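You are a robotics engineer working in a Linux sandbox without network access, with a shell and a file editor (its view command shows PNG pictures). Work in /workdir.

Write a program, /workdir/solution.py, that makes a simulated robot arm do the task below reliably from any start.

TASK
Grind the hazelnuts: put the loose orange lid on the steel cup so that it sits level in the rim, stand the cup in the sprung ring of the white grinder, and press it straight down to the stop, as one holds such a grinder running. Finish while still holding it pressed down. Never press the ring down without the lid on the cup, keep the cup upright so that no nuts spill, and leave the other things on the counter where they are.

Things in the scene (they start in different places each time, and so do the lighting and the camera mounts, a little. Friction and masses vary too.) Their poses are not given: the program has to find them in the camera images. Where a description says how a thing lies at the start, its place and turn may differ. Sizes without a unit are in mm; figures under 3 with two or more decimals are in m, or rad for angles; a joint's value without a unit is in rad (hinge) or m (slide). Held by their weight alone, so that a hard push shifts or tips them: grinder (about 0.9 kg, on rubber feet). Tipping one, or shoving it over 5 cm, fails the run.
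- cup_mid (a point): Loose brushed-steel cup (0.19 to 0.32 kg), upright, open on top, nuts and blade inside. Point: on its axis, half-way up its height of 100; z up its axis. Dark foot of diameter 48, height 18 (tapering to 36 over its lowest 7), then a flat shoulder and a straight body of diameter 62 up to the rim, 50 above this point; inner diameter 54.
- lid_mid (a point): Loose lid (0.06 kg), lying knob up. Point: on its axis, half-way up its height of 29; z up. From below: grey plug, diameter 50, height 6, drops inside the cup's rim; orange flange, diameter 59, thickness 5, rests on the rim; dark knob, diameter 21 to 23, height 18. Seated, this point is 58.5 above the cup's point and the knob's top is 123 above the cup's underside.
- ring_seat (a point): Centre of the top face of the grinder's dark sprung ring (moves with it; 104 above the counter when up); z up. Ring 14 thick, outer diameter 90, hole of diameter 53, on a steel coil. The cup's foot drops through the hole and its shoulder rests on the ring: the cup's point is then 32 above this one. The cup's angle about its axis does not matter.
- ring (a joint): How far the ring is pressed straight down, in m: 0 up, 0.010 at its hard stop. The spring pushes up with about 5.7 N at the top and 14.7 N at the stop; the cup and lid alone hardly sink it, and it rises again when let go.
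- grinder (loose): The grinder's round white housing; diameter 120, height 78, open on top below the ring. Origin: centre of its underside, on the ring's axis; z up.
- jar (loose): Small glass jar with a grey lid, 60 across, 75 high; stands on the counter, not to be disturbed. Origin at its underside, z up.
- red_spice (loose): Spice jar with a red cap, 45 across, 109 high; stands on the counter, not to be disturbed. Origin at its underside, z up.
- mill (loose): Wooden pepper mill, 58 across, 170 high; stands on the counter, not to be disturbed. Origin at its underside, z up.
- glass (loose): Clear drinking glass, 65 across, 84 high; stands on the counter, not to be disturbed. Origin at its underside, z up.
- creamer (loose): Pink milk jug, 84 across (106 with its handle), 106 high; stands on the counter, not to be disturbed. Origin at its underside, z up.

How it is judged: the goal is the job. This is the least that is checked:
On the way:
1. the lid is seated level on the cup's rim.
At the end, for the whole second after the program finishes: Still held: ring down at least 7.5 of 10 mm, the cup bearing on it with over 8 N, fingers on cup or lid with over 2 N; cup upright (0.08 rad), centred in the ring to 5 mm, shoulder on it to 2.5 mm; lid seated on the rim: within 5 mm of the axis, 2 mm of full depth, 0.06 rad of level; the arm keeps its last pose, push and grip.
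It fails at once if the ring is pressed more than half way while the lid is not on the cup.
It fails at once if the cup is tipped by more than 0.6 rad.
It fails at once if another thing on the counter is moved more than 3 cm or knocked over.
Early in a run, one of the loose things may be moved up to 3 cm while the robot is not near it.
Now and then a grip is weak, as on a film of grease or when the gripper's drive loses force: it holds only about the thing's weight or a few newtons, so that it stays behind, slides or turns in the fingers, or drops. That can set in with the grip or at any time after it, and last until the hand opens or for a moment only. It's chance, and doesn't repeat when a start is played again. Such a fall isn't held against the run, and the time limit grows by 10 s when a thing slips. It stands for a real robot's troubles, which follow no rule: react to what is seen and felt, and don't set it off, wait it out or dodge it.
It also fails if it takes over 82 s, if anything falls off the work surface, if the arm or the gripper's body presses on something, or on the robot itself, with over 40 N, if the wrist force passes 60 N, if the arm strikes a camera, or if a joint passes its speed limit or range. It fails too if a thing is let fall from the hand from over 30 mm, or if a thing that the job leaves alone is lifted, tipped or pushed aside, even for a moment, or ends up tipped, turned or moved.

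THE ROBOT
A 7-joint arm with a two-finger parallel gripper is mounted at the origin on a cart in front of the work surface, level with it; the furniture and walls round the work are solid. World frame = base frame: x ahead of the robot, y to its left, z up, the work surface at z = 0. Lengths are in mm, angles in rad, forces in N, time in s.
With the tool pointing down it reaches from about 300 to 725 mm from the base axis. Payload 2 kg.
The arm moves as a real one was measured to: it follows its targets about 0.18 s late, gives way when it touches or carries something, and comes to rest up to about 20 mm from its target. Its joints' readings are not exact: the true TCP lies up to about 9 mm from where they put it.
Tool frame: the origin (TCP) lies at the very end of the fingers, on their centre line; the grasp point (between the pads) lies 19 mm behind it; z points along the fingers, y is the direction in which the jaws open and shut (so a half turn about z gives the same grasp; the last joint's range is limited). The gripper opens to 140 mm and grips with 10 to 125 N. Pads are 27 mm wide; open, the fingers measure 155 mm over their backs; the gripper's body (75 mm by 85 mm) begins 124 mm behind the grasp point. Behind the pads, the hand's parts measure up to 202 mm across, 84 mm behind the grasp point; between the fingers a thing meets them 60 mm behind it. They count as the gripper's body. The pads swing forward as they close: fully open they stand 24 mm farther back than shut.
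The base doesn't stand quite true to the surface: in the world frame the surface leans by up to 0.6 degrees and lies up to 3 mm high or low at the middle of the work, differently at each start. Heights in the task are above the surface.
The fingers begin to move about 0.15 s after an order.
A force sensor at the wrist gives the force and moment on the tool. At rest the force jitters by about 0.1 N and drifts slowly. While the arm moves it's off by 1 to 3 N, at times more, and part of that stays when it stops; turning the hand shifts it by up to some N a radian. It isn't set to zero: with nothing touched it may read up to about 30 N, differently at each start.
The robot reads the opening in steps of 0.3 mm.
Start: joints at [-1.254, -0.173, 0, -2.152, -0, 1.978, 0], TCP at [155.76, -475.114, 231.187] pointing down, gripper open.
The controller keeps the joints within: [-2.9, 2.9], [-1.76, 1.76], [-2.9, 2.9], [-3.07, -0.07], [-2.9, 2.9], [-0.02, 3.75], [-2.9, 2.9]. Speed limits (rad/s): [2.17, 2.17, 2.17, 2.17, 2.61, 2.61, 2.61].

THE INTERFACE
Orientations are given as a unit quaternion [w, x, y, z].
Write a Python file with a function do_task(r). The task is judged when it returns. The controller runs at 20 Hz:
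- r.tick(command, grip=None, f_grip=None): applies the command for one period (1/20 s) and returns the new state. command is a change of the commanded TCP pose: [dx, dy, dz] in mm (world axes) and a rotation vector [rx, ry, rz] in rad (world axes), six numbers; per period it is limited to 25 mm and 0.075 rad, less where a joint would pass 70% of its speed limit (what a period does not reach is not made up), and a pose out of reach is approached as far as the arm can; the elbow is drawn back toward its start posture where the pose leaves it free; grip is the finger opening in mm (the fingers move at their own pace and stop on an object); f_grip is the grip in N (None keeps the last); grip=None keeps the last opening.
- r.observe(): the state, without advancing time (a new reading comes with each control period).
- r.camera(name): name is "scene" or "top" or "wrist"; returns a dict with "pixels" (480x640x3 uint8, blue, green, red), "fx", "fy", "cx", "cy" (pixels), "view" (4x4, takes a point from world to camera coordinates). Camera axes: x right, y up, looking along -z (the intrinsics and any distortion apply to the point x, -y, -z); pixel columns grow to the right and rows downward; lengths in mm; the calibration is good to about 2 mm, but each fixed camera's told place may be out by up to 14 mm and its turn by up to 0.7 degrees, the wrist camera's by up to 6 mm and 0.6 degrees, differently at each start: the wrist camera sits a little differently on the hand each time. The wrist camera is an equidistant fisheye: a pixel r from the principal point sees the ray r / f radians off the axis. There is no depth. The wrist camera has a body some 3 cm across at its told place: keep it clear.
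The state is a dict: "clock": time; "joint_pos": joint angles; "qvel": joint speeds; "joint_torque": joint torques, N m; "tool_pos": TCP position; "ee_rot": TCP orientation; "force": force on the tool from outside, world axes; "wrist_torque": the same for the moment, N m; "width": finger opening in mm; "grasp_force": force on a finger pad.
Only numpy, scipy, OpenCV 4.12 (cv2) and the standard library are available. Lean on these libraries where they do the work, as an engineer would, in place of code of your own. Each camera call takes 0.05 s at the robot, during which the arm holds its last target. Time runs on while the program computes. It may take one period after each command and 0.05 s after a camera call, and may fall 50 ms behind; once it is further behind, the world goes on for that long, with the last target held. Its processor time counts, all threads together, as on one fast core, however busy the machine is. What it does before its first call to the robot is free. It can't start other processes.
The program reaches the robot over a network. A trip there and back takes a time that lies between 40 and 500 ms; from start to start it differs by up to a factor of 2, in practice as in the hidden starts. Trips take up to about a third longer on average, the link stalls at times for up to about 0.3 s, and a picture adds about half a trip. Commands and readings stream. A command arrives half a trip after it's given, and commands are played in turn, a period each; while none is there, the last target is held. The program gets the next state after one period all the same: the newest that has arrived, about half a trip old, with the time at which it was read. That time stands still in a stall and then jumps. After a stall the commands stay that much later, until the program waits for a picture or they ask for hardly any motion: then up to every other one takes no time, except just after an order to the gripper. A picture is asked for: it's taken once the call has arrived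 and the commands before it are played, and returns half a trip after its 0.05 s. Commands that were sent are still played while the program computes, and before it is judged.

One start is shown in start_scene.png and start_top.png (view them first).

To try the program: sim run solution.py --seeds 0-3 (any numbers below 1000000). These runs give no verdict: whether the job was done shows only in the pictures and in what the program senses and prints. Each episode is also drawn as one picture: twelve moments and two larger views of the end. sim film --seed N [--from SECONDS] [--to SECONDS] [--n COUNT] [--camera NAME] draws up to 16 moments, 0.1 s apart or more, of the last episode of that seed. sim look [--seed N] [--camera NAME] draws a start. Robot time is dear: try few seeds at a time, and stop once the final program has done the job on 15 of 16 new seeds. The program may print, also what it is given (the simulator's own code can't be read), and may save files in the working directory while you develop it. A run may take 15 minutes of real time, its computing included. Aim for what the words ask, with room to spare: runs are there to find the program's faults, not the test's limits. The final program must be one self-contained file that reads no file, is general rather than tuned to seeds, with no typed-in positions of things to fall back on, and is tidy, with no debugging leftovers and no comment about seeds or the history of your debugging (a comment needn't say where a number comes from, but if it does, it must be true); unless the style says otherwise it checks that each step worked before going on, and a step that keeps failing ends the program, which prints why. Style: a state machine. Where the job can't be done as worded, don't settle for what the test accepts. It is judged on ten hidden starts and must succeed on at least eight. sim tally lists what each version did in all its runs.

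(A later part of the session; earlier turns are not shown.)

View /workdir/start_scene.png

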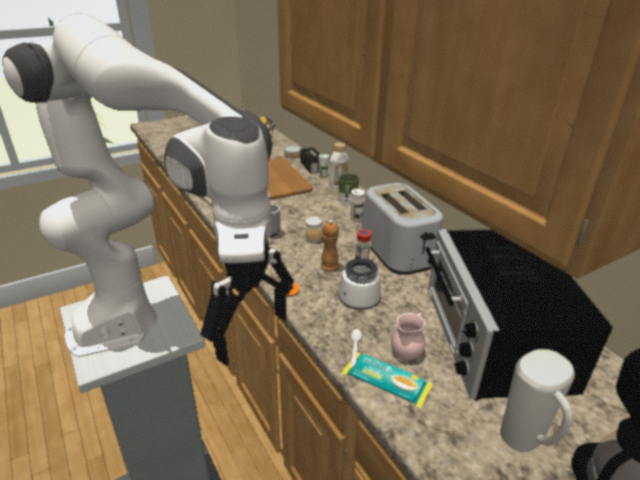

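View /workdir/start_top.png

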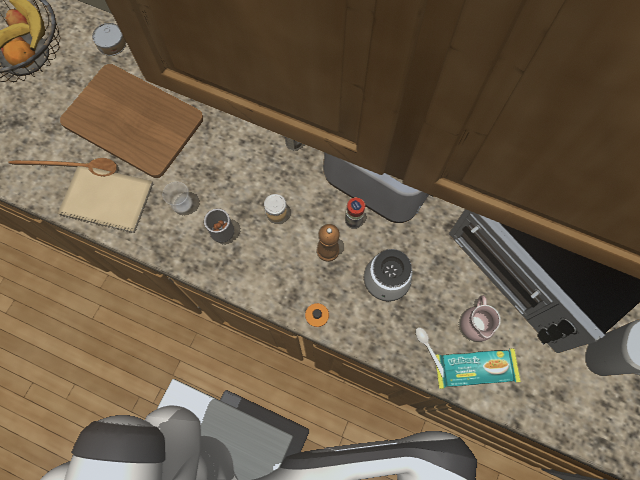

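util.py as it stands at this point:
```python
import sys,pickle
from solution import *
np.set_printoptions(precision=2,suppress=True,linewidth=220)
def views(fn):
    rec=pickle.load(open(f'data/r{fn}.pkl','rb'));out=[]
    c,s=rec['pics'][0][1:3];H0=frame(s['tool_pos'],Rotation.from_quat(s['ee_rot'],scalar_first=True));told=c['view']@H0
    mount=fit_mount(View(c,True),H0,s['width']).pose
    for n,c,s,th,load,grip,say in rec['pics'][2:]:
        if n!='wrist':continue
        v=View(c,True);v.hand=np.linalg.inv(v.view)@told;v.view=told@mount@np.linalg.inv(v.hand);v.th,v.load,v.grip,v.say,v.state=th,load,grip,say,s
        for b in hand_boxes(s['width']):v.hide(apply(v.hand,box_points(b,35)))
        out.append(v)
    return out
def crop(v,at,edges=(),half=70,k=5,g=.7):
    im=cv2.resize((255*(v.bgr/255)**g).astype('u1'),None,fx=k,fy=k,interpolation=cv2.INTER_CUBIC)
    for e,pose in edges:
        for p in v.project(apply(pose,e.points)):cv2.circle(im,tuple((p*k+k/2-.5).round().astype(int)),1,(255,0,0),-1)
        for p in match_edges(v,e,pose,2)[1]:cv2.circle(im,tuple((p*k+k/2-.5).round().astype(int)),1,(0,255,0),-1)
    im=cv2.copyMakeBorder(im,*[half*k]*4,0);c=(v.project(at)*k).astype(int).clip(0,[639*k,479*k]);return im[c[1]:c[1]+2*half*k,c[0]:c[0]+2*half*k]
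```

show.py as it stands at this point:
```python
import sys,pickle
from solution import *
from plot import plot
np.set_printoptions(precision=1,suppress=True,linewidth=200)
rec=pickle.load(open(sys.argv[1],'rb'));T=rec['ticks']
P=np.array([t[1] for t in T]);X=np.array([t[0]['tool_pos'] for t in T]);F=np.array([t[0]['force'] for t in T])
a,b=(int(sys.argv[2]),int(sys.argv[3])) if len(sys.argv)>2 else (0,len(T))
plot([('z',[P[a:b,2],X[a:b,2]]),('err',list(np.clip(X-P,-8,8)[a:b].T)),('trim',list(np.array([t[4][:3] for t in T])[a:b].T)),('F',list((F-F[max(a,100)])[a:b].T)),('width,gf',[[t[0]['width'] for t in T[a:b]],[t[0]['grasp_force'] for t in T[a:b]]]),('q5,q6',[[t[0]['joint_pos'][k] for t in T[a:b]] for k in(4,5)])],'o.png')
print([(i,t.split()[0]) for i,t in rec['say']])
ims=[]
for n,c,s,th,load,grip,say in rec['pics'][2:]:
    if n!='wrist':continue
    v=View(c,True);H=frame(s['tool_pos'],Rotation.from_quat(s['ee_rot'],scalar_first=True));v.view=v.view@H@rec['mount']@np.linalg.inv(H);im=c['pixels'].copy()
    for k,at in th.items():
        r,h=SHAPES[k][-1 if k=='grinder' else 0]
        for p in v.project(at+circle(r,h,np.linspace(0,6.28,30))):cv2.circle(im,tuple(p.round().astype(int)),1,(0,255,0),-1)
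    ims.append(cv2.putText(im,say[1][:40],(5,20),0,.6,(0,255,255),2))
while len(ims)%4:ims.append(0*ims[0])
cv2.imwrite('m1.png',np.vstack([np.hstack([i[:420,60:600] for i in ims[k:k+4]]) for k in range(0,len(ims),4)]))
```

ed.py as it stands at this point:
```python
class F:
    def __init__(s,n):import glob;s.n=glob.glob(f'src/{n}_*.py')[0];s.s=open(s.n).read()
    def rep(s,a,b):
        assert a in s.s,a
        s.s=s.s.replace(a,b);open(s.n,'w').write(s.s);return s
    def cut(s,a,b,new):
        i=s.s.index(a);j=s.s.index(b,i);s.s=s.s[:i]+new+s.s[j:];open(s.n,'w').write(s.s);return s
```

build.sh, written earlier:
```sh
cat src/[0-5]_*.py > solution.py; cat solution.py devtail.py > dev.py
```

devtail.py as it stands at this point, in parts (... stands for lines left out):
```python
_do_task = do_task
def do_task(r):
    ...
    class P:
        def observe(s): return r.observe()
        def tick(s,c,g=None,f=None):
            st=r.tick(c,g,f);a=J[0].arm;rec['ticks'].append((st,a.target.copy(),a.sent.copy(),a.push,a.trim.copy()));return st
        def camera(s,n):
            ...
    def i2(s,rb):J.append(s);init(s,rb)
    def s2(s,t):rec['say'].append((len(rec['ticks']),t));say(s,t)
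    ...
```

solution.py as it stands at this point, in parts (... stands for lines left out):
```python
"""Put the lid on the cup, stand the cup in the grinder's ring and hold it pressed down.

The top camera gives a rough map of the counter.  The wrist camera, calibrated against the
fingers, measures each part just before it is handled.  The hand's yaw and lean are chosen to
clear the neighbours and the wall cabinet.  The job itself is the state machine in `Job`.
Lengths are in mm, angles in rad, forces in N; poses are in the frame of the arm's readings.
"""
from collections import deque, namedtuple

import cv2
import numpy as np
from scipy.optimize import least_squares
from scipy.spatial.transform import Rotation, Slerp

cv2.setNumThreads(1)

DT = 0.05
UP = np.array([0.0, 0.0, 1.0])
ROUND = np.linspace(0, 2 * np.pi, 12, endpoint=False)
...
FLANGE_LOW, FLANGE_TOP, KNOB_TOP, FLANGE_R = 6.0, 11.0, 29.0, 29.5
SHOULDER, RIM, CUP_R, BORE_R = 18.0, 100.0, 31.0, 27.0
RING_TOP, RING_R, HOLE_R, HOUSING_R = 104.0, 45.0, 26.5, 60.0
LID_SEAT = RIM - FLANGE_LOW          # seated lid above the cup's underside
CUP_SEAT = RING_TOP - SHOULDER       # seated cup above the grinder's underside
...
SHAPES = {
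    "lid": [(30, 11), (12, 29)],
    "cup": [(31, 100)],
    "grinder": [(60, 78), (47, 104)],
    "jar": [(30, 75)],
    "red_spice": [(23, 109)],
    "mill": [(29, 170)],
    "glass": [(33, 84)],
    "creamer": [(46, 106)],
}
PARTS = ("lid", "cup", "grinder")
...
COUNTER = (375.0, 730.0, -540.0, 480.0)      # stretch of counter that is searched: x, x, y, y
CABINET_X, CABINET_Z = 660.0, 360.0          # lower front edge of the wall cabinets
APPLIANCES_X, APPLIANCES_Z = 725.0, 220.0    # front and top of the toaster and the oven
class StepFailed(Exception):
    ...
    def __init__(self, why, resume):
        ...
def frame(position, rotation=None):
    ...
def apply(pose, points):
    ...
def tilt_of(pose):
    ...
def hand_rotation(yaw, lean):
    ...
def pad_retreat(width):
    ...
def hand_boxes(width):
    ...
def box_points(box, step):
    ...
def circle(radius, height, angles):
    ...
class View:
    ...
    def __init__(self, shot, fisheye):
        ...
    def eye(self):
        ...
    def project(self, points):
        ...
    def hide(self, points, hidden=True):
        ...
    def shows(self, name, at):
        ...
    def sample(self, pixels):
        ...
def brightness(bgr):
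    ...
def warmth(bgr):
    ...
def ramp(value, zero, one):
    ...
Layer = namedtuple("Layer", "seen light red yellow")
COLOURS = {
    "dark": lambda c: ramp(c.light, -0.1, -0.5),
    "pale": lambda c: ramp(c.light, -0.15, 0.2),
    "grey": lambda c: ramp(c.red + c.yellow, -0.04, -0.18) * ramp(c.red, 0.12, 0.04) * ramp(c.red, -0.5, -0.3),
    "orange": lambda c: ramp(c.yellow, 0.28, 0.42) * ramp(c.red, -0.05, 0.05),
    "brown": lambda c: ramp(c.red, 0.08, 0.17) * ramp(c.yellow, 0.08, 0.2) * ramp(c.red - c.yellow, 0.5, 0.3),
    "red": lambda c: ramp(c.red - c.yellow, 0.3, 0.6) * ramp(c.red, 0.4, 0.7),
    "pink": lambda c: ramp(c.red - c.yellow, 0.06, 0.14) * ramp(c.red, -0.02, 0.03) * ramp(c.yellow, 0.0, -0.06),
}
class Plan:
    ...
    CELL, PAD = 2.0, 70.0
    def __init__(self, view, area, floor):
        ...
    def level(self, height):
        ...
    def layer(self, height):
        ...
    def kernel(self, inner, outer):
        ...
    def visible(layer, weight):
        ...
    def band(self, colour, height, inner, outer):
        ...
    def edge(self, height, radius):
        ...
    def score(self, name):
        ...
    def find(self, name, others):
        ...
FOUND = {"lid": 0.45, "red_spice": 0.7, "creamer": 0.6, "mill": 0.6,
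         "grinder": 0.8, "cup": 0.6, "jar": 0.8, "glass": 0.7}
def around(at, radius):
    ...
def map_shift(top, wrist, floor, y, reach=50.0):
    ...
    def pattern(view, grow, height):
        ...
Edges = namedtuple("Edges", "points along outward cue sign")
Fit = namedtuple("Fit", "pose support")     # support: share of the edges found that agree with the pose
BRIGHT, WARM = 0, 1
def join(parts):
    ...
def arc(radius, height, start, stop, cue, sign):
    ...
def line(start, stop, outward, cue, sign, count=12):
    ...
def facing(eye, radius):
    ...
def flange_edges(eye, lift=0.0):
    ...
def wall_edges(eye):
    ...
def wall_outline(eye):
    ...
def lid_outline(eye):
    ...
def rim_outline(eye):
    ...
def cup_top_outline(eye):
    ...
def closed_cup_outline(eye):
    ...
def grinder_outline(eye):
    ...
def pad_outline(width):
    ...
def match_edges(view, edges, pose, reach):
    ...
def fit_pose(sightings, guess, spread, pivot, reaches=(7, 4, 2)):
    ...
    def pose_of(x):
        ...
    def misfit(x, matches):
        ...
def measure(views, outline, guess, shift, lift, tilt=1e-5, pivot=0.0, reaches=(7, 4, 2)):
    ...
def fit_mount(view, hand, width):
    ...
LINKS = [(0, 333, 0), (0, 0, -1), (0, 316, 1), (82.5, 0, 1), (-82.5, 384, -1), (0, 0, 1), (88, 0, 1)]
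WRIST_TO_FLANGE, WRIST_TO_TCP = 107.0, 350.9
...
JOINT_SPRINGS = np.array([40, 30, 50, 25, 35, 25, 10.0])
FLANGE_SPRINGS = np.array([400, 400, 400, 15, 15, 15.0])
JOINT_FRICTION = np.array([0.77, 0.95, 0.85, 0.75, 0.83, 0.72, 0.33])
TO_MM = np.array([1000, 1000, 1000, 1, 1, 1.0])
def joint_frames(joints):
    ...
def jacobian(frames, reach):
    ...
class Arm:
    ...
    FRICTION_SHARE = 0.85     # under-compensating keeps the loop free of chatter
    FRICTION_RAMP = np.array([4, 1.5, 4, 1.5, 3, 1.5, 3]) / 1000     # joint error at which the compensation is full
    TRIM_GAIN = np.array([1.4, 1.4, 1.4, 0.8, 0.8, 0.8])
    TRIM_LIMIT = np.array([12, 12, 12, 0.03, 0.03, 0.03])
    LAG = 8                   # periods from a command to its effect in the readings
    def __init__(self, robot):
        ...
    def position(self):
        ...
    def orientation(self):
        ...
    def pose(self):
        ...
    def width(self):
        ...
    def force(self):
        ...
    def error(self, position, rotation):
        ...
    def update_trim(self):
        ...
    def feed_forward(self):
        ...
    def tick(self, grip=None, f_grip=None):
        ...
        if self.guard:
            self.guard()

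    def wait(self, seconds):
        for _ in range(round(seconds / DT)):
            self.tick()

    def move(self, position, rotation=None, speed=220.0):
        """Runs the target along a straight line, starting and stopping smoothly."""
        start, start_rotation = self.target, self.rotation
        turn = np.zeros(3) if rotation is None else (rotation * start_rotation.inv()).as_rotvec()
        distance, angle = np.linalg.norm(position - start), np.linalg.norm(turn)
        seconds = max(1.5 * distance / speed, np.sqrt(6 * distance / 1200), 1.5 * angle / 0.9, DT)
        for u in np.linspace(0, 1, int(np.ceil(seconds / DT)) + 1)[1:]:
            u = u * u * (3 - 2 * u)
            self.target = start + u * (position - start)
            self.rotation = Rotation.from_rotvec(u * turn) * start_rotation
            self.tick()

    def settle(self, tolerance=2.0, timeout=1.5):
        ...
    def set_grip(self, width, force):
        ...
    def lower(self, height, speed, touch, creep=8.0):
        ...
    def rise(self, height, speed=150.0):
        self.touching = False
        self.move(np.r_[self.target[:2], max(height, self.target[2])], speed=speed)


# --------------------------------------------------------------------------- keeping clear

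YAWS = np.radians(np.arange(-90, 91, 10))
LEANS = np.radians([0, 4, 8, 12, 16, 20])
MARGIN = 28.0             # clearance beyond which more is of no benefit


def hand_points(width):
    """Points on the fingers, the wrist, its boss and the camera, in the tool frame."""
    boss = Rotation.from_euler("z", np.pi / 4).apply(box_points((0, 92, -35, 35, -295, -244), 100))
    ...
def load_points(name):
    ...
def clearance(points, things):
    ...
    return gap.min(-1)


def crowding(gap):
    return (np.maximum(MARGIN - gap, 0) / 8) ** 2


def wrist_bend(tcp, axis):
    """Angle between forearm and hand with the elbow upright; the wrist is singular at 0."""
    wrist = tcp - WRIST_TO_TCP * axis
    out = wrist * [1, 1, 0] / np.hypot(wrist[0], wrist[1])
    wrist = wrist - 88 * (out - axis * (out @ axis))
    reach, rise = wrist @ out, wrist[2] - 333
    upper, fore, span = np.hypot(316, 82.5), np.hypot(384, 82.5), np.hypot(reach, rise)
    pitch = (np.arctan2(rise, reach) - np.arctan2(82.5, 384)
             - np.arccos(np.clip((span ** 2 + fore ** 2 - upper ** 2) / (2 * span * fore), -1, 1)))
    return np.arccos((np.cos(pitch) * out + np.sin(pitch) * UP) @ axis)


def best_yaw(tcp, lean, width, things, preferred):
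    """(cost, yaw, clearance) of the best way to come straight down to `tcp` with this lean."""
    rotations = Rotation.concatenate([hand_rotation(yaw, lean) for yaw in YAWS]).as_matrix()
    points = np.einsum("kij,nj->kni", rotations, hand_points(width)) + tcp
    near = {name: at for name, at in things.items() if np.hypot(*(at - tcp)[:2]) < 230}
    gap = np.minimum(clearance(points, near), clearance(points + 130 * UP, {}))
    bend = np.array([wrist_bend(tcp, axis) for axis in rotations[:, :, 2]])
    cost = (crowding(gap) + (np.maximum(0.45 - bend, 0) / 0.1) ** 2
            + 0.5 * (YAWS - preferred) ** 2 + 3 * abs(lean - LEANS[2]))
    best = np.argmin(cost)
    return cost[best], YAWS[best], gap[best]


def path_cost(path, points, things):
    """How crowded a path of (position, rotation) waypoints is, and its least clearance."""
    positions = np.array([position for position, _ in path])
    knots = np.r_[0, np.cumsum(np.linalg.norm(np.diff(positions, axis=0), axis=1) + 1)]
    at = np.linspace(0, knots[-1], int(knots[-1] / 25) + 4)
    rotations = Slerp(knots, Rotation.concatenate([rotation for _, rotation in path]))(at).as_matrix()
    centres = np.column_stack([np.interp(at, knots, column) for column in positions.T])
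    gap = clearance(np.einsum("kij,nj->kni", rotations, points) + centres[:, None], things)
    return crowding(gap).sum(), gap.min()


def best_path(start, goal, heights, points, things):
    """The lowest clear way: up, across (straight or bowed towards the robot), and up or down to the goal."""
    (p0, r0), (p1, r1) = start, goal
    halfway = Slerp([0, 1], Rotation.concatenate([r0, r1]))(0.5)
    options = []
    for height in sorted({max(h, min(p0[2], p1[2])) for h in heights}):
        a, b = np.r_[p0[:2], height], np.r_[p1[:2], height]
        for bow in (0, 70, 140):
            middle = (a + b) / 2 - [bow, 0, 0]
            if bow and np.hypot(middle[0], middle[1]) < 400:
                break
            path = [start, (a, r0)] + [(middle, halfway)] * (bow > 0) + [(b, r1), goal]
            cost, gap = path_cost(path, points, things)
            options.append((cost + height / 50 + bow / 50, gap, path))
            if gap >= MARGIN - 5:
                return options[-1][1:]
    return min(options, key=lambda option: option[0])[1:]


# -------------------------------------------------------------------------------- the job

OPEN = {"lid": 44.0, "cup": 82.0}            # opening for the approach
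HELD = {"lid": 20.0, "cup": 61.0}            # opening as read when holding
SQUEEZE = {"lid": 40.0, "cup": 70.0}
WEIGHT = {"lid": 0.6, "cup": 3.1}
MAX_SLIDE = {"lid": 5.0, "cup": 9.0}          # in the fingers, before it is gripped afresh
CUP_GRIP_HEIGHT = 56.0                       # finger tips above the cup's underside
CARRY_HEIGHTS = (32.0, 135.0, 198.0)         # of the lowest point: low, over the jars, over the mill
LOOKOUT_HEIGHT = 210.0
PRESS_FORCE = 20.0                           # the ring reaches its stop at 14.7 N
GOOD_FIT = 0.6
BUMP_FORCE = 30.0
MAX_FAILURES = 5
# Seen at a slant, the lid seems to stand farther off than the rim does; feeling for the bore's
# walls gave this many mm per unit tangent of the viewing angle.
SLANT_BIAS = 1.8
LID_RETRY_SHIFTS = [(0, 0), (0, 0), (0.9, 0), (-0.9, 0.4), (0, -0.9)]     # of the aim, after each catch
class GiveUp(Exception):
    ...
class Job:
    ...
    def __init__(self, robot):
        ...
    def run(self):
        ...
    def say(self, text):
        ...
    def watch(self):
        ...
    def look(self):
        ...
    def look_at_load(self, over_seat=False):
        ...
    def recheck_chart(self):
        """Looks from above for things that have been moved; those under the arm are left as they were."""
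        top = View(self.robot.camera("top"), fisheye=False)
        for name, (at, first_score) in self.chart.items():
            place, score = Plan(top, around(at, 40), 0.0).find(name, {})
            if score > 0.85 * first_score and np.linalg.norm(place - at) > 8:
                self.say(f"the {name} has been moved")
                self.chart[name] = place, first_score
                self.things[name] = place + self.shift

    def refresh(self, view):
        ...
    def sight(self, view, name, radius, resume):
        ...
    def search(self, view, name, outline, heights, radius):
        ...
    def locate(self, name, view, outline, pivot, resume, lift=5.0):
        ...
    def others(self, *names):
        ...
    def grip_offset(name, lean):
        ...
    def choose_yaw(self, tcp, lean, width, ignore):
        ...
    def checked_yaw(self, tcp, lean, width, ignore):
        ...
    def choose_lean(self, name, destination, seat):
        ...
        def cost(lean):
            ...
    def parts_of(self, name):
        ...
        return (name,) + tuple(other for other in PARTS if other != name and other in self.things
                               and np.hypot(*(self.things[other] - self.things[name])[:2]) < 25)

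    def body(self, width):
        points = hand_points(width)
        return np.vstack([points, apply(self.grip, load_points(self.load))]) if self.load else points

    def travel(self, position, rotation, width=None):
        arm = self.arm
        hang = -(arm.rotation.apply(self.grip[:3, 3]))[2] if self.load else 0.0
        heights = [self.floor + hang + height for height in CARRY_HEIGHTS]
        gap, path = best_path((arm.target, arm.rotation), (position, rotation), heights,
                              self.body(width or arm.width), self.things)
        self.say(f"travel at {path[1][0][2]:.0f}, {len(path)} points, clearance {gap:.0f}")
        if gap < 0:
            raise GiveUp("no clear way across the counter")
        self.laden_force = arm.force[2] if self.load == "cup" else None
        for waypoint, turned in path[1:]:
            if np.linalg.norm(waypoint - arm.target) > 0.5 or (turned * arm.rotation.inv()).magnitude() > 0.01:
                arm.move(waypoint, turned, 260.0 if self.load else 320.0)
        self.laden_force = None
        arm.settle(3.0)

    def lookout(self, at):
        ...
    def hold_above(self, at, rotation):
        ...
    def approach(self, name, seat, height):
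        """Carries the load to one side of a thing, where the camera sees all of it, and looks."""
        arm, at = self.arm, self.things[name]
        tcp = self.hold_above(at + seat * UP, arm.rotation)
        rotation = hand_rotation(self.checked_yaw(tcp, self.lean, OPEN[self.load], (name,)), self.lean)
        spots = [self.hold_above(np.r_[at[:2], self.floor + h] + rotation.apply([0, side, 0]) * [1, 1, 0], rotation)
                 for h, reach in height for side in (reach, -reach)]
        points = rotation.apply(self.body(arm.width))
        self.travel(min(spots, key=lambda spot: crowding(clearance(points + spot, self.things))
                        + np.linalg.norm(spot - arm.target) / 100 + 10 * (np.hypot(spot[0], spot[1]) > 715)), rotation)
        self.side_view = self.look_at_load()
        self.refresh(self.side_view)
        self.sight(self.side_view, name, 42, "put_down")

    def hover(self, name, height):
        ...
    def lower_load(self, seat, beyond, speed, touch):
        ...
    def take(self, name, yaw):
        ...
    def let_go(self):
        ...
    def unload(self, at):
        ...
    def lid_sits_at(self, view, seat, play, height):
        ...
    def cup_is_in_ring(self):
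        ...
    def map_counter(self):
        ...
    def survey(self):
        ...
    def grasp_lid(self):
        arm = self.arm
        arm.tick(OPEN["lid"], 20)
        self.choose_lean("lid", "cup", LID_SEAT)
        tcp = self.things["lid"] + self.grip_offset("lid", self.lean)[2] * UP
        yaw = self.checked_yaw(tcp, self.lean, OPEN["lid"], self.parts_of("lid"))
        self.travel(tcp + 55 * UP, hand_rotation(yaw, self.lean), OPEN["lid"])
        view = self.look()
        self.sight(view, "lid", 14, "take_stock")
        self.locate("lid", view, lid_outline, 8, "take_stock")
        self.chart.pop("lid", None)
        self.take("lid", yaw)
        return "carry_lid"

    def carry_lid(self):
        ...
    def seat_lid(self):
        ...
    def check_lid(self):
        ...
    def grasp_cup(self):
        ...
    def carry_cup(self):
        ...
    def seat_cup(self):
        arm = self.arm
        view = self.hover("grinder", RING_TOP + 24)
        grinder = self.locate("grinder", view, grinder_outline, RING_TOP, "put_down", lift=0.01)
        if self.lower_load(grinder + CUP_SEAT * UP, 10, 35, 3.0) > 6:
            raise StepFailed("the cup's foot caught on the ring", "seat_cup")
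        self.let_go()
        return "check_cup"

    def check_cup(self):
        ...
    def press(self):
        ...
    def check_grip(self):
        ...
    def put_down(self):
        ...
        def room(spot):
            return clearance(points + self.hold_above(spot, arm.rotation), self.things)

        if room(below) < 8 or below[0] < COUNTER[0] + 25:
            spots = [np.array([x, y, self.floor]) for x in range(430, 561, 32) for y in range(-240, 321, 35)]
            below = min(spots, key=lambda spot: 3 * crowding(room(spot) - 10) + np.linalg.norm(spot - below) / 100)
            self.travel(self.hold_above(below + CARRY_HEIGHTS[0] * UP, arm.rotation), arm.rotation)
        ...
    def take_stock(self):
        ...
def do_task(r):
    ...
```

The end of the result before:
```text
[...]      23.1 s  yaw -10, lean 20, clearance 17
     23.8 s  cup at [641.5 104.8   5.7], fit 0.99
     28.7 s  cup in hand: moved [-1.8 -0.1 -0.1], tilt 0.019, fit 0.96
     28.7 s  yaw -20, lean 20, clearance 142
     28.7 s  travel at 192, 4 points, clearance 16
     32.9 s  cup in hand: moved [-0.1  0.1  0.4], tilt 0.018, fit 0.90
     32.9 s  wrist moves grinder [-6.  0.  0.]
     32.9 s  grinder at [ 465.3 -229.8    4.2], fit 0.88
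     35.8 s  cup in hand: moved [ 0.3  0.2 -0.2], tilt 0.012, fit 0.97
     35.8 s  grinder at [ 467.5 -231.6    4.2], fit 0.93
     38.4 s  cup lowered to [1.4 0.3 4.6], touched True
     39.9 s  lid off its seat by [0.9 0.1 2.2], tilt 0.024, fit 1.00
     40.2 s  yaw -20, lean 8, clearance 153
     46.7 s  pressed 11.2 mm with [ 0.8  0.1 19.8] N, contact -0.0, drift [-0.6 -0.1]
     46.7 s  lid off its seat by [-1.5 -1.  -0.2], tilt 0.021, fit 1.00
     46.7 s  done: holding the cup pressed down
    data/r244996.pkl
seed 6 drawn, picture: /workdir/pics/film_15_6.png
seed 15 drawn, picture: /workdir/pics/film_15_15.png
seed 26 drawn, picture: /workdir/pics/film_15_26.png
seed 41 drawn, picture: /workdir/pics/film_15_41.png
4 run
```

```bash
cd /workdir; cat > b9.py <<'E'
from util import *
for fn in sys.argv[1:]:
    rec=pickle.load(open(f'data/r{fn}.pkl','rb'));T=rec['ticks'];V=np.abs(np.array([t[0]['qvel'] for t in T]))/[2.17,2.17,2.17,2.17,2.61,2.61,2.61];Q=np.array([t[0]['joint_pos'] for t in T])
    i,k=np.unravel_index(V.argmax(),V.shape);print(fn,i,k,V.max(),[s for s in rec['say'] if s[0]<=i][-1],Q[i],'min',Q.min(0),'max',Q.max(0),'trim',np.abs([t[4] for t in T]).max(0))
    X=np.array([t[0]['tool_pos'] for t in T]);P=np.array([t[1] for t in T])
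    from scipy.spatial import cKDTree
    PP=np.array([np.interp(np.arange(0,len(P),.05),np.arange(len(P)),P[:,k]) for k in range(3)]).T
    d=np.array([np.linalg.norm(PP[max(0,(i-20)*20):(i+1)*20]-X[i],axis=1).min() for i in range(len(X))]);print('  off path',d[90:].max(),90+d[90:].argmax())
E
python3 b9.py 255615 244996 257093 287163; python3 show.py data/r244996.pkl >/dev/null
```

View /workdir/pics/film_15_41.png

View /workdir/m1.png

```text
255615 244 6 0.6979845620496096 (210, 'travel at 160, 4 points, clearance 26') [ 0.33 -0.15 -0.2  -2.44 -0.31  2.58  0.7 ] min [-1.25 -0.39 -0.32 -2.52 -0.71  1.98 -0.44] max [ 0.39  0.26  0.57 -2.09  0.15  2.75  1.69] trim [5.62 5.31 4.41 0.01 0.01 0.02]
  off path 8.8652681649975 716
244996 234 6 0.6391229606969 (202, 'travel at 158, 4 points, clearance 32') [ 0.31 -0.09 -0.12 -2.37 -0.34  2.54  0.85] min [-1.25 -0.41 -0.26 -2.64 -0.72  1.98 -0.44] max [ 0.38  0.27  0.56 -2.11  0.16  2.86  1.7 ] trim [3.34 5.09 6.1  0.01 0.01 0.  ]
  off path 11.275713407191201 709
257093 219 6 0.48646419287382975 (182, 'travel at 154, 4 points, clearance 29') [-0.32 -0.1  -0.12 -2.32 -0.07  2.35  0.33] min [-1.25 -0.44 -0.15 -2.66 -0.27  1.98 -0.29] max [ 0.53  0.33  0.32 -1.78  0.15  2.73  1.02] trim [3.62 5.85 4.7  0.01 0.01 0.  ]
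  off path 10.006385094338308 722
287163 71 6 0.3999639779020469 (0, 'survey') [-0.28 -0.25  0.61 -2.26  0.11  2.15  0.36] min [-1.25 -0.38 -0.18 -2.62 -0.21  1.98 -0.43] max [ 0.46  0.29  0.67 -1.87  0.17  2.64  0.81] trim [2.74 3.98 3.85 0.   0.01 0.  ]
  off path 6.726347037347659 115
```

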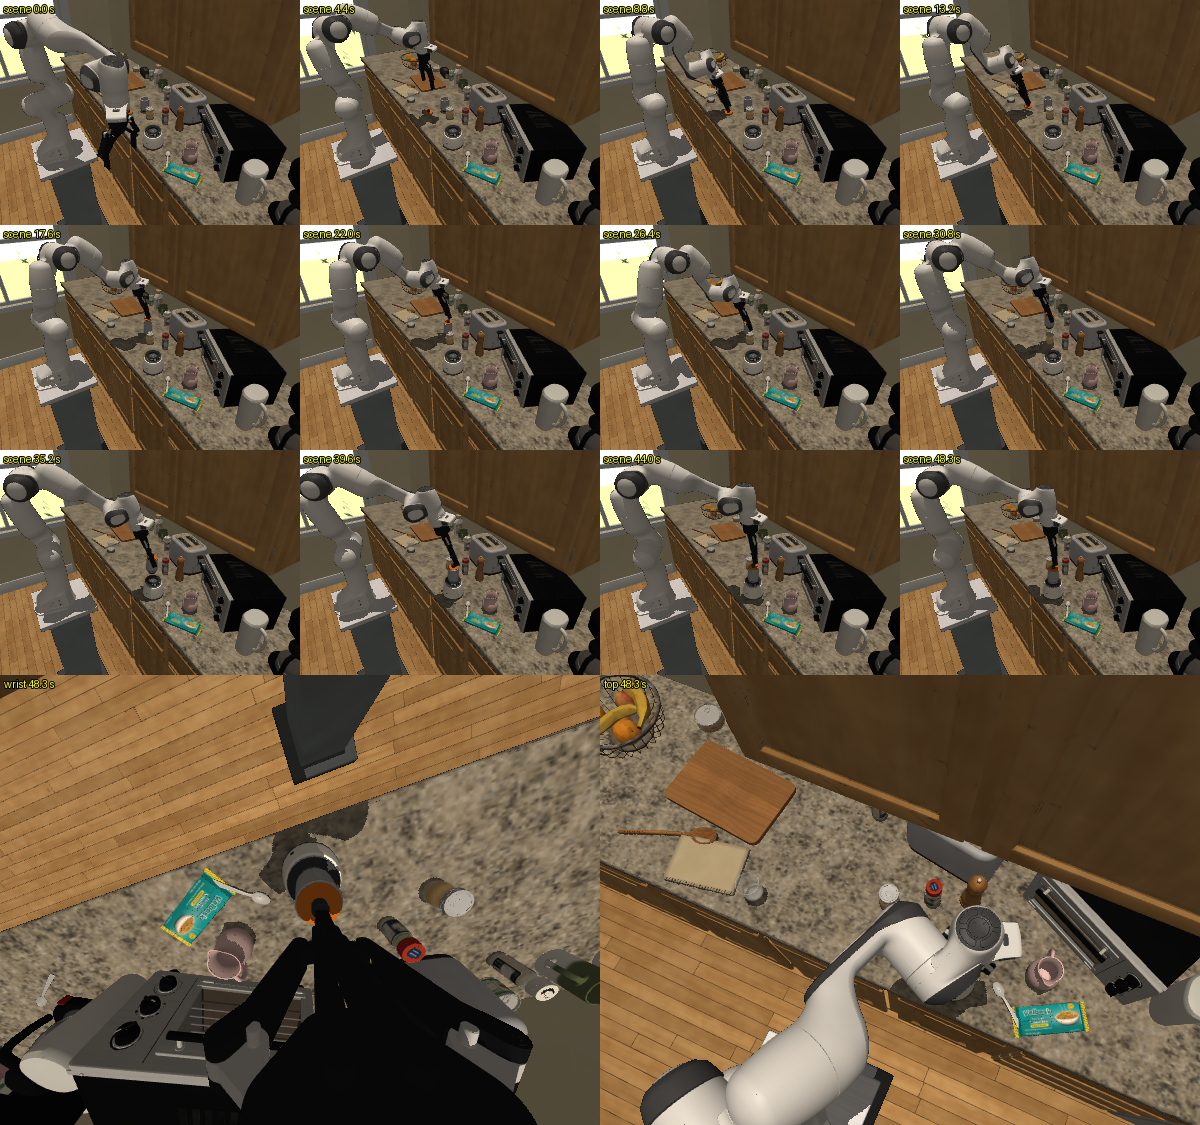

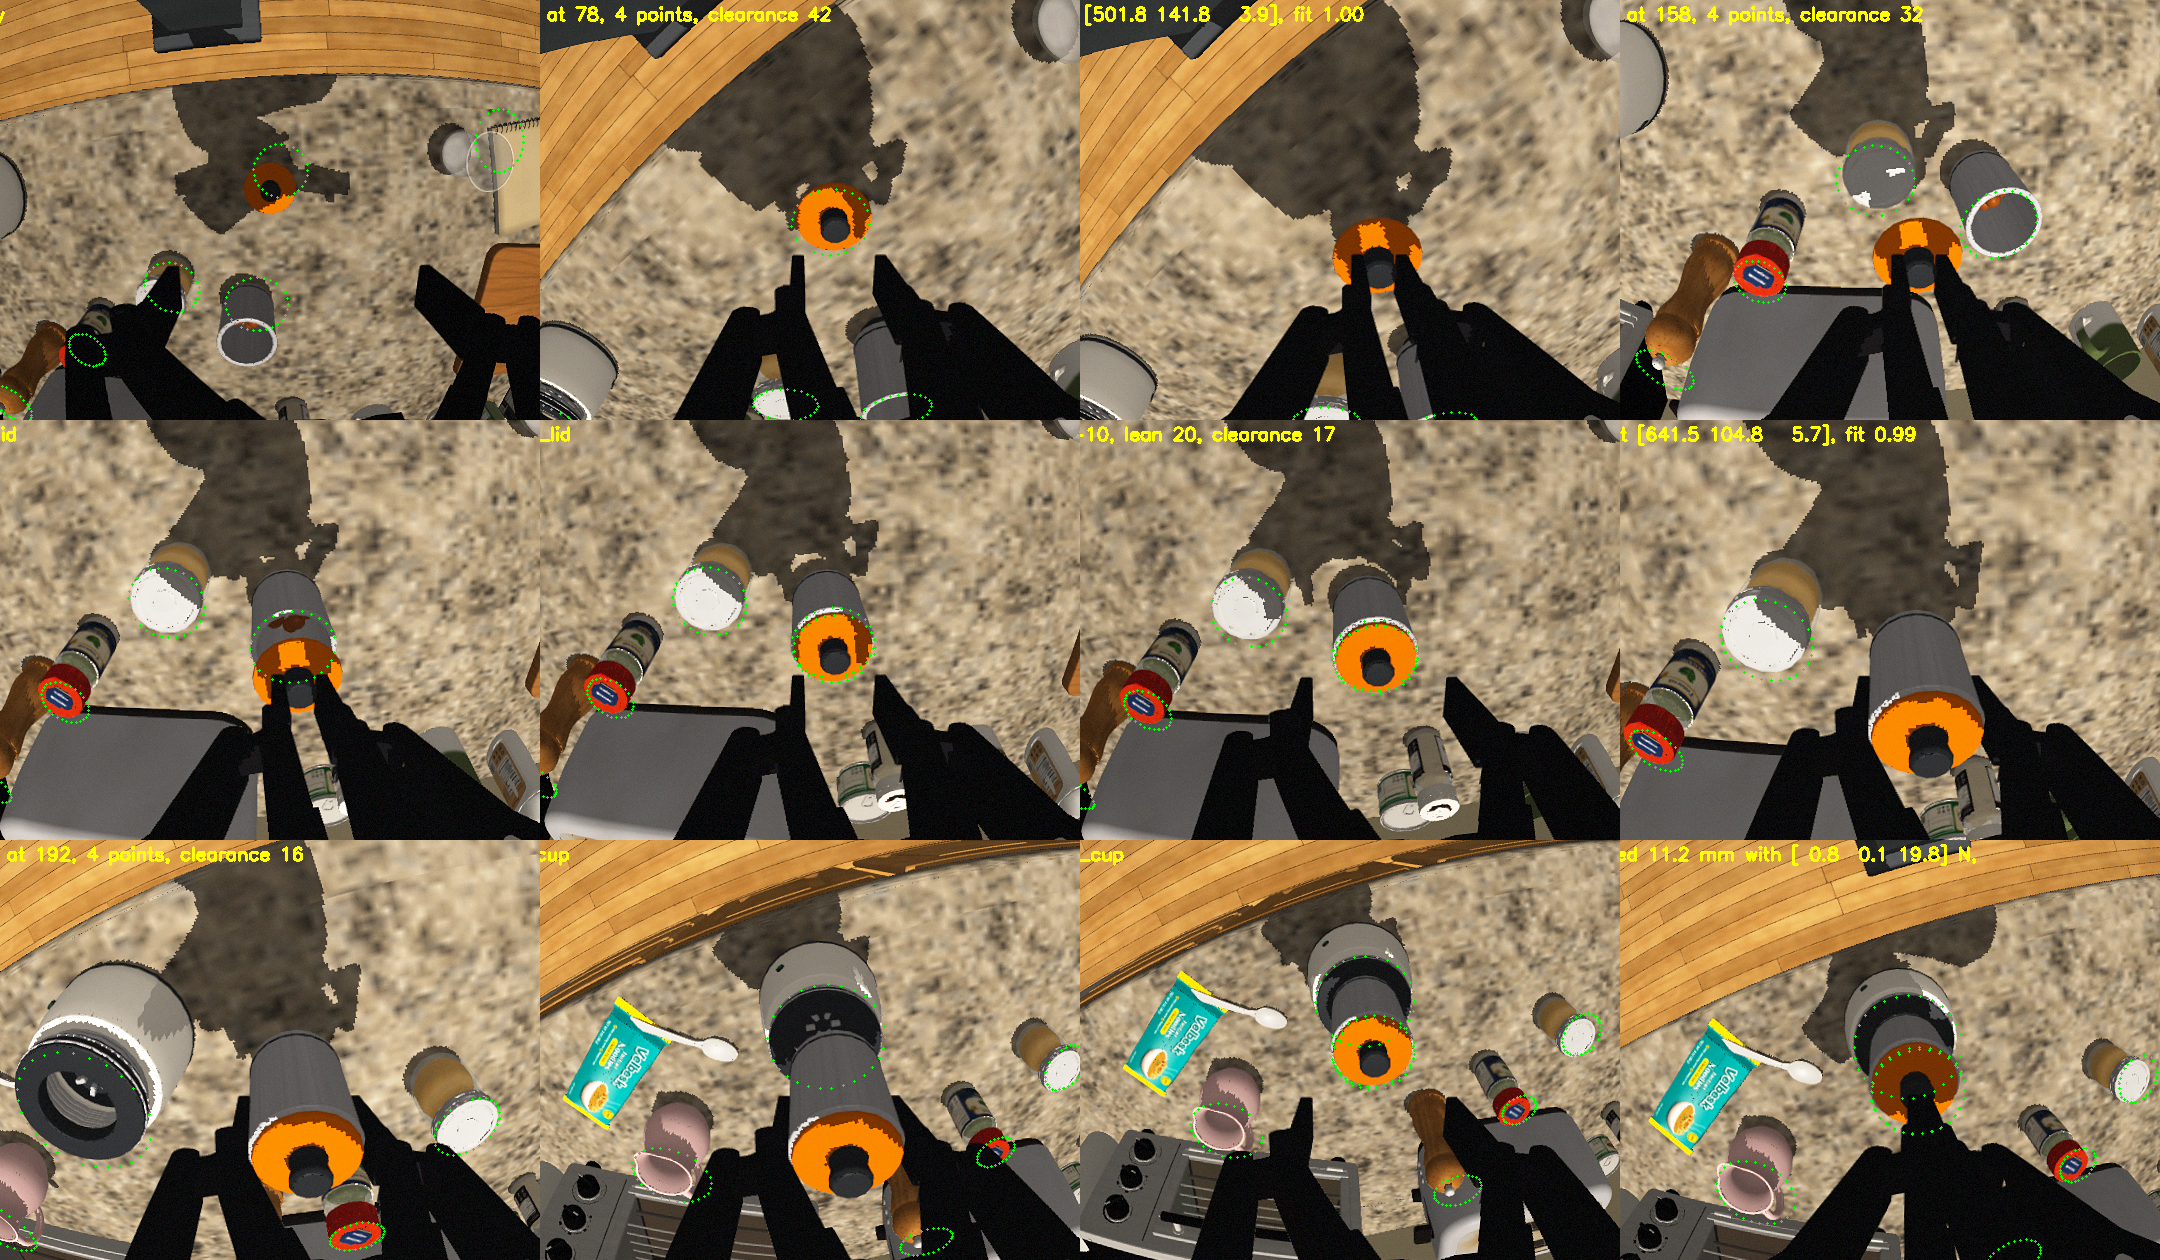

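```bash
cd /workdir; python3 - <<'E'
from ed import F
a=F(3)
a.rep("        seconds = max(1.5 * distance / speed, np.sqrt(6 * distance / 1200), 1.5 * angle / 0.9, DT)\n","""        seconds = max(1.5 * distance / speed, np.sqrt(6 * distance / 1200), 1.5 * angle / 0.9,
                      1.5 * self.joint_time(np.r_[position - start, turn]), DT)
""").rep("    def move(self",'''    def joint_time(self, motion, steps=12):
        """Time that an even, straight motion needs if no joint is to pass half its speed limit."""
        joints, seconds = np.array(self.state["joint_pos"]), 0.0
        for _ in range(steps):
            rates = np.linalg.pinv(jacobian(joint_frames(joints), WRIST_TO_TCP)) @ (motion / TO_MM)
            joints += rates / steps
            seconds = max(seconds, np.max(np.abs(rates) / (0.5 * JOINT_SPEEDS)))
        return min(seconds, 4.0)

    def move(self''').rep("TO_MM =","JOINT_SPEEDS = np.array([2.17, 2.17, 2.17, 2.17, 2.61, 2.61, 2.61])\nTO_MM =")
p=F(4)
p.rep("[0, 4, 8, 12, 16, 20]","[0, 4, 8, 12, 16, 20, 24]")
p.rep('''def wrist_bend(tcp, axis):
    """Angle between forearm and hand with the elbow upright; the wrist is singular at 0."""''','''def wrist_strain(tcp, axis):
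    """Grows as the hand comes into line with the forearm, where the wrist is singular."""''').rep('''    return np.arccos((np.cos(pitch) * out + np.sin(pitch) * UP) @ axis)''','''    bend = np.arccos((np.cos(pitch) * out + np.sin(pitch) * UP) @ axis)
    return (max(0.45 - bend, 0) / 0.1) ** 2''')
p.cut("    bend = np.array([wrist_bend","    best = np.argmin",'''    cost = (crowding(gap) + [wrist_strain(tcp, axis) for axis in rotations[:, :, 2]]
            + 0.5 * (YAWS - preferred) ** 2 + 3 * abs(lean - LEANS[2]))
''')
i=p.s.index("def path_cost");p.s=p.s[:i]+'''def path_cost(path, points, things):
    """How crowded, awkward and long a path of (position, rotation) waypoints is, and its least clearance."""
    positions = np.array([position for position, _ in path])
    knots = np.r_[0, np.cumsum(np.linalg.norm(np.diff(positions, axis=0), axis=1) + 0.1)]
    at = np.linspace(0, knots[-1], int(knots[-1] / 25) + 4)
    rotations = Slerp(knots, Rotation.concatenate([rotation for _, rotation in path]))(at).as_matrix()
    centres = np.column_stack([np.interp(at, knots, column) for column in positions.T])
    gap = clearance(np.einsum("kij,nj->kni", rotations, points) + centres[:, None], things)
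    strain = max(map(wrist_strain, centres, rotations[:, :, 2]))
    return crowding(gap).sum() + strain + knots[-1] / 150, gap.min()


def best_path(start, goals, heights, points, things):
    """The best way to any of the goals: up, across (straight or bowed towards the robot), up or down.

    Low ways are preferred, as a load that slips has less far to fall.  Returns (clearance, waypoints).
    """
    options = []
    for goal in goals:
        (p0, r0), (p1, r1) = start, goal
        halfway = Slerp([0, 1], Rotation.concatenate([r0, r1]))(0.5)
        levels = sorted({max(height, min(p0[2], p1[2])) for height in heights})
        for level, bow in product(levels, (0, 70, 140)):
            a, b = np.r_[p0[:2], level], np.r_[p1[:2], level]
            middle = (a + b) / 2 - [bow, 0, 0]
            if bow and middle[0] < COUNTER[0] + 45:
                continue
            path = [start, (a, r0)] + [(middle, halfway)] * (bow > 0) + [(b, r1), goal]
            cost, gap = path_cost(path, points, things)
            options.append((cost + level / 40 - p1[2] / 150, gap, path))
            if gap >= MARGIN and level == levels[-1]:
                break
    return min(options, key=lambda option: option[0])[1:]


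''';p.rep("def path_cost","def path_cost")
p.rep("            if gap >= MARGIN and level == levels[-1]:\n                break\n","            if gap >= MARGIN:\n                break\n")
F(0).rep("from collections import deque, namedtuple\n","from collections import deque, namedtuple\nfrom itertools import product\n")
j=F(5)
j.rep("def travel(self, position, rotation, width=None):\n        arm = self.arm\n","def travel(self, positions, rotation, width=None):\n        \"\"\"Goes round or over the things on the counter to the handiest of `positions`.\"\"\"\n        arm = self.arm\n")
j.rep("(position, rotation), heights,\n                              self.body","[(position, rotation) for position in positions],\n                              heights, self.body")
j.cut("        points = rotation.apply(self.body(arm.width))\n        self.travel(min","        self.side_view = self.look_at_load()","        self.travel([spot for spot in spots if np.hypot(spot[0], spot[1]) < REACH] or spots, rotation)\n")
j.rep("self.travel(tcp + 55 * UP,","self.travel([tcp + 55 * UP],").rep("self.travel(self.hold_above(below + CARRY_HEIGHTS[0] * UP, arm.rotation), arm","self.travel([self.hold_above(below + CARRY_HEIGHTS[0] * UP, arm.rotation)], arm")
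j.rep("LOOKOUT_HEIGHT = 210.0\n","LOOKOUT_HEIGHT = 210.0\nREACH = 715.0\n").rep("35, 3.0) > 6","35, 3.0) > 8.5").rep("np.linalg.norm(place - at) > 8:","np.linalg.norm(place - at) > 11:").rep('has been moved")','has been moved by {(place - at)[:2].round()}")')
s=open('devtail.py').read()
s=s.replace("            st=r.tick(c,g,f);","""            for F in FAULTS:
                if not F.get('done') and any(t==F['after'] for _,t in rec['say']):
                    F['n']=F.get('n',0)+1
                    if F['n']==F['delay']:g=F['open'];print('INJECT',F['after'])
                    if F['n']==F['delay']+F['ticks']:g=0;F['done']=1
            st=r.tick(c,g,f);""").replace("    class P:","    import copy;FAULTS=copy.deepcopy(globals().get('INJECT',[]))\n    class P:")
open('devtail.py','w').write(s)
E
sh build.sh; cat > run.sh <<'E'
sim run "$@" | grep -v -E "wrist moves|s  (map_counter|survey|carry_lid|seat_lid|check_lid|carry_cup|seat_cup|check_cup|press)$"
E
(cat dev.py; echo "INJECT=[dict(after='carry_lid',delay=16,open=40,ticks=7),dict(after='carry_cup',delay=12,open=63,ticks=4)]") > inj1.py
(cat dev.py; echo "INJECT=[dict(after='seat_lid',delay=1,open=40,ticks=7)]") > inj2.py
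sh run.sh inj1.py --seeds 5; sh run.sh inj2.py --seeds 19
```

```text
seed 5: ran (73.28 s, 1.74 s of it while the program computed)
  peaks (forces smoothed over 0.04 s; joint_speed as a share of its limit): {'wrist_N': 20.04, 'joint_speed': 0.43}
  printed:
      5.0 s  the cup has been moved by [ 18. -14.]
      5.0 s  grasp_lid
      5.7 s  yaw 0, lean 8, clearance 76
      5.7 s  travel at 77, 4 points, clearance 42
      8.0 s  lid at [527.  190.7   4.8], fit 1.00
     12.2 s  lid in hand: moved [-0.8 -0.5 -0.1], tilt 0.017, fit 1.00
     12.2 s  yaw -10, lean 8, clearance 52
     12.2 s  travel at 55, 4 points, clearance 28
    INJECT carry_lid
     14.4 s  carry_lid failed: the lid slipped out of the fingers
     14.4 s  take_stock
     16.8 s  grasp_lid
     17.6 s  yaw -40, lean 8, clearance 26
     17.6 s  travel at 75, 4 points, clearance 35
     19.7 s  lid at [502.8  66.1   3.1], fit 1.00
     24.1 s  lid in hand: moved [-1.5  1.2 -0.1], tilt 0.021, fit 1.00
     24.1 s  yaw -10, lean 8, clearance 50
     24.1 s  travel at 54, 4 points, clearance 28
     27.0 s  lid in hand: moved [ 0.4  0.1 -0.9], tilt 0.022, fit 1.00
     27.0 s  cup at [491.2 -38.3   2.2], fit 0.99
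     29.7 s  lid in hand: moved [-0.1 -0.1  0.3], tilt 0.014, fit 1.00
     29.7 s  cup at [492.5 -38.9   2.2], fit 0.99
     33.4 s  lid lowered to [ 0.6 -0.1 -0.3], touched False
     34.7 s  wall [ 1.4 -0.  -0.1] 1.00
     34.7 s  lid off its seat by [ 0.3 -0.7 -0.8], tilt 0.024, fit 1.00
     34.7 s  grasp_cup
     35.5 s  yaw -40, lean 8, clearance 30
     37.2 s  cup at [494.4 -39.9   1.8], fit 0.98
     42.5 s  cup in hand: moved [-1.7  1.1  0.1], tilt 0.005, fit 0.97
     42.5 s  yaw -20, lean 8, clearance 124
     42.5 s  travel at 91, 4 points, clearance 36
    INJECT carry_cup
     44.0 s  cup in hand: moved [1.3 1.9 0.5], tilt 0.042, fit 0.57
     44.0 s  carry_cup failed: cannot make out the cup in the hand
     44.0 s  put_down
     46.0 s  take_stock
     49.5 s  wall [-0.2  0.9 -9.3] 1.00
     49.5 s  lid off its seat by [ 1.5 -0.2 -6.1], tilt 0.026, fit 1.00
     49.5 s  grasp_cup
     50.2 s  yaw -20, lean 8, clearance 25
     50.9 s  cup at [514.3 -49.8   1.4], fit 0.98
     56.2 s  cup in hand: moved [-2.3  2.4  0.8], tilt 0.005, fit 0.94
     56.2 s  yaw -20, lean 8, clearance 121
     56.2 s  travel at 89, 4 points, clearance 37
     57.4 s  cup in hand: moved [ 0.1 -0.1  0. ], tilt 0.004, fit 0.92
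     57.4 s  grinder at [ 4.744e+02 -1.785e+02  3.000e-01], fit 0.93
     60.5 s  cup in hand: moved [0.  0.  0.1], tilt 0.005, fit 0.92
     60.5 s  grinder at [ 4.758e+02 -1.812e+02  3.000e-01], fit 0.94
     63.5 s  cup lowered to [ 1.4 -0.3  1.8], touched True
     65.1 s  lid off its seat by [ 0.7 -2.3  0.6], tilt 0.030, fit 1.00
     65.4 s  yaw -20, lean 8, clearance 145
     71.5 s  pressed 11.1 mm with [ 0.5 -0.1 19.9] N, contact -0.5, drift [-0.2  0. ]
     71.5 s  lid off its seat by [ 0.4  0.8 -1.3], tilt 0.019, fit 1.00
     71.5 s  done: holding the cup pressed down
    data/r234772.pkl
seed 5 drawn, picture: /workdir/pics/film_16_5.png
1 run
seed 19: ran (78.42 s, 1.63 s of it while the program computed)
  peaks (forces smoothed over 0.04 s; joint_speed as a share of its limit): {'wrist_N': 20.3, 'joint_speed': 0.45}
  printed:
      3.8 s  the cup has been moved by [-28.   0.]
      3.8 s  grasp_lid
      4.6 s  yaw -40, lean 8, clearance 66
      4.6 s  travel at 76, 4 points, clearance 42
      6.8 s  lid at [492.4 -60.3   3.8], fit 1.00
     10.9 s  lid in hand: moved [-0.9  0.  -1.8], tilt 0.010, fit 1.00
     10.9 s  yaw -20, lean 8, clearance 103
     10.9 s  travel at 54, 4 points, clearance 29
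     13.5 s  lid in hand: moved [ 0.6 -0.2 -1.4], tilt 0.012, fit 1.00
     13.5 s  cup at [ 517.9 -202.3    3.4], fit 0.99
    INJECT seat_lid
     14.7 s  seat_lid failed: the lid slipped out of the fingers
     14.7 s  take_stock
     17.6 s  grasp_lid
     18.3 s  yaw -20, lean 8, clearance 58
     18.3 s  travel at 139, 4 points, clearance 35
     21.0 s  lid at [545.8 -53.    4.3], fit 1.00
     25.5 s  lid in hand: moved [-0.8  0.2  1. ], tilt 0.013, fit 1.00
     25.5 s  the creamer has been moved by [ 12. -12.]
     25.5 s  yaw -20, lean 8, clearance 102
     25.5 s  travel at 54, 4 points, clearance 32
     28.3 s  lid in hand: moved [ 1.  -0.1 -8.3], tilt 0.011, fit 1.00
     28.3 s  carry_lid failed: the lid slid or turned in the fingers
     28.3 s  put_down
     32.1 s  take_stock
     33.9 s  grasp_lid
     34.5 s  yaw -60, lean 8, clearance 26
     34.5 s  travel at 76, 4 points, clearance 31
     37.3 s  lid at [ 552.8 -109.8    4.2], fit 1.00
     41.2 s  lid in hand: moved [-0.8  0.6 -1.6], tilt 0.013, fit 1.00
     41.2 s  yaw -20, lean 8, clearance 103
     41.2 s  travel at 53, 4 points, clearance 32
     44.2 s  lid in hand: moved [ 0.3 -0.1 -0.7], tilt 0.009, fit 1.00
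     44.2 s  cup at [ 517.9 -202.3    3.3], fit 0.99
     46.9 s  lid in hand: moved [0.  0.1 0.1], tilt 0.020, fit 0.96
     46.9 s  cup at [ 518.4 -203.2    3.3], fit 1.00
     50.6 s  lid lowered to [-0.  -0.  -1.5], touched False
     52.3 s  wall [ 1.8 -0.4 -0.1] 0.98
     52.3 s  lid off its seat by [-1.6 -0.6 -0.9], tilt 0.023, fit 1.00
     52.3 s  grasp_cup
     53.2 s  yaw -20, lean 8, clearance 98
     53.9 s  cup at [ 519.5 -203.9    0.6], fit 0.98
     58.5 s  cup in hand: moved [ 0.3 -0.5  0.6], tilt 0.019, fit 0.97
     58.5 s  yaw 0, lean 8, clearance 80
     58.5 s  travel at 88, 4 points, clearance 37
     61.6 s  cup in hand: moved [-0.  -0.2  0. ], tilt 0.017, fit 0.96
     61.6 s  grinder at [500.4 245.3   2.9], fit 0.89
     65.4 s  cup in hand: moved [-1.8 -0.1  0.7], tilt 0.006, fit 0.99
     65.4 s  grinder at [500.4 244.3   2.9], fit 0.92
     68.3 s  cup lowered to [0.7 0.5 2.4], touched True
     70.0 s  lid off its seat by [ 1.1 -0.7  1.2], tilt 0.006, fit 1.00
     70.3 s  yaw 0, lean 8, clearance 103
     76.6 s  pressed 11.2 mm with [ 0.  -0.1 20.1] N, contact -0.2, drift [-0.2  0.4]
     76.6 s  lid off its seat by [-0.9  0.4 -0.4], tilt 0.010, fit 1.00
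     76.6 s  done: holding the cup pressed down
    data/r242390.pkl
seed 19 drawn, picture: /workdir/pics/film_17_19.png
1 run
```

```bash
cd /workdir; python3 - <<'E'
from util import *
V=views(234772);ims=[]
for i,v in enumerate(V):
    if 43<v.state['clock']<50:ims.append(v.bgr.astype('u1'));print(i,v.state['clock'],v.load,v.say)
cv2.imwrite('o.png',np.hstack(ims))
v=[v for v in V if 43<v.state['clock']<45][0];ex=v.hand@v.grip;v.hide(apply(ex,circle(34,103,ROUND)),False)
for s in range(0,43,6):
    f=measure([v],closed_cup_outline,frame(-s*UP)@ex,3,4,.03,RIM);print(s,f.pose[:3,3]-ex[:3,3],f.pose[:2,2],f.support)
rec=pickle.load(open('data/r234772.pkl','rb'));i=[i for i,t in rec['say'] if t=='carry_cup'][0]
for t in rec['ticks'][i+8:i+40:2]:print(t[0]['tool_pos'],t[0]['force'],t[0]['width'],t[0]['grasp_force'])
E
```

View /workdir/o.png

```text
11 44.3083 cup (728, 'travel at 91, 4 points, clearance 36')
12 47.975 None (784, 'take_stock')
13 49.7917 None (817, 'check_lid')
0 [ 2.02 -1.48 -2.57] [-0.01  0.01] 0.5238095238095238
6 [ 2.9  -0.9   0.25] [-0.07  0.03] 0.5494505494505495
12 [  3.64  -1.99 -13.35] [-0.03  0.02] 0.38415366146458585
18 [  4.27  -2.52 -17.12] [-0.05  0.03] 0.38415366146458585
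24 [ -0.97  -0.24 -22.54] [0.02 0.  ] 0.34523809523809523
30 [  4.11  -2.33 -30.68] [-0.    0.01] 0.39285714285714285
36 [  5.23  -2.61 -39.47] [-0.02  0.02] 0.3296703296703297
42 [-12.93   4.21 -40.62] [ 0.18 -0.06] 0.32412965186074433
[496.66 -42.28  86.79] [  1.37 -11.83  -5.41] 58.695 72.32847913711865
[497.66 -42.4   88.38] [  0.63 -11.16  -5.43] 58.695 72.35048583441895
[499.52 -42.9   89.62] [  1.15 -10.74  -4.93] 58.695 72.39658215286852
[503.15 -44.03  90.68] [  0.92 -11.85  -5.35] 58.695 72.39922532328578
[508.43 -46.15  91.26] [  1.42 -11.6   -5.62] 58.695 72.39788846600703
[514.71 -48.76  92.21] [  1.06 -11.85  -2.56] 62.90899999999999 0.0003735666756333939
[520.37 -50.81  94.39] [  1.33 -11.97  -1.91] 62.90899999999999 0.0
[523.78 -51.7   95.87] [  1.37 -12.4   -2.23] 54.481 70.11985664966787
[524.47 -51.55  95.79] [  1.16 -11.91  -2.22] 54.481 70.02615487986454
[524.47 -51.55  95.79] [  1.14 -11.91  -2.3 ] 54.481 70.02764033242123
[524.66 -51.55  95.71] [  1.13 -12.64  -1.09] 54.481 70.11429666996477
[525.98 -51.86  95.52] [ -0.14 -13.57   4.17] 54.481 70.64300191774414
[527.62 -52.36  95.55] [ -1.62 -12.97   8.82] 54.481 71.0574429434425
[529.3  -52.97  95.63] [ -2.25 -13.1   11.19] 54.481 71.35339413002787
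[530.29 -53.4   95.85] [ -0.94 -12.49   7.58] 54.481 71.08600132345259
[525.54 -53.2   94.2 ] [  0.1  -11.95  -2.31] 70.434 0.0
```

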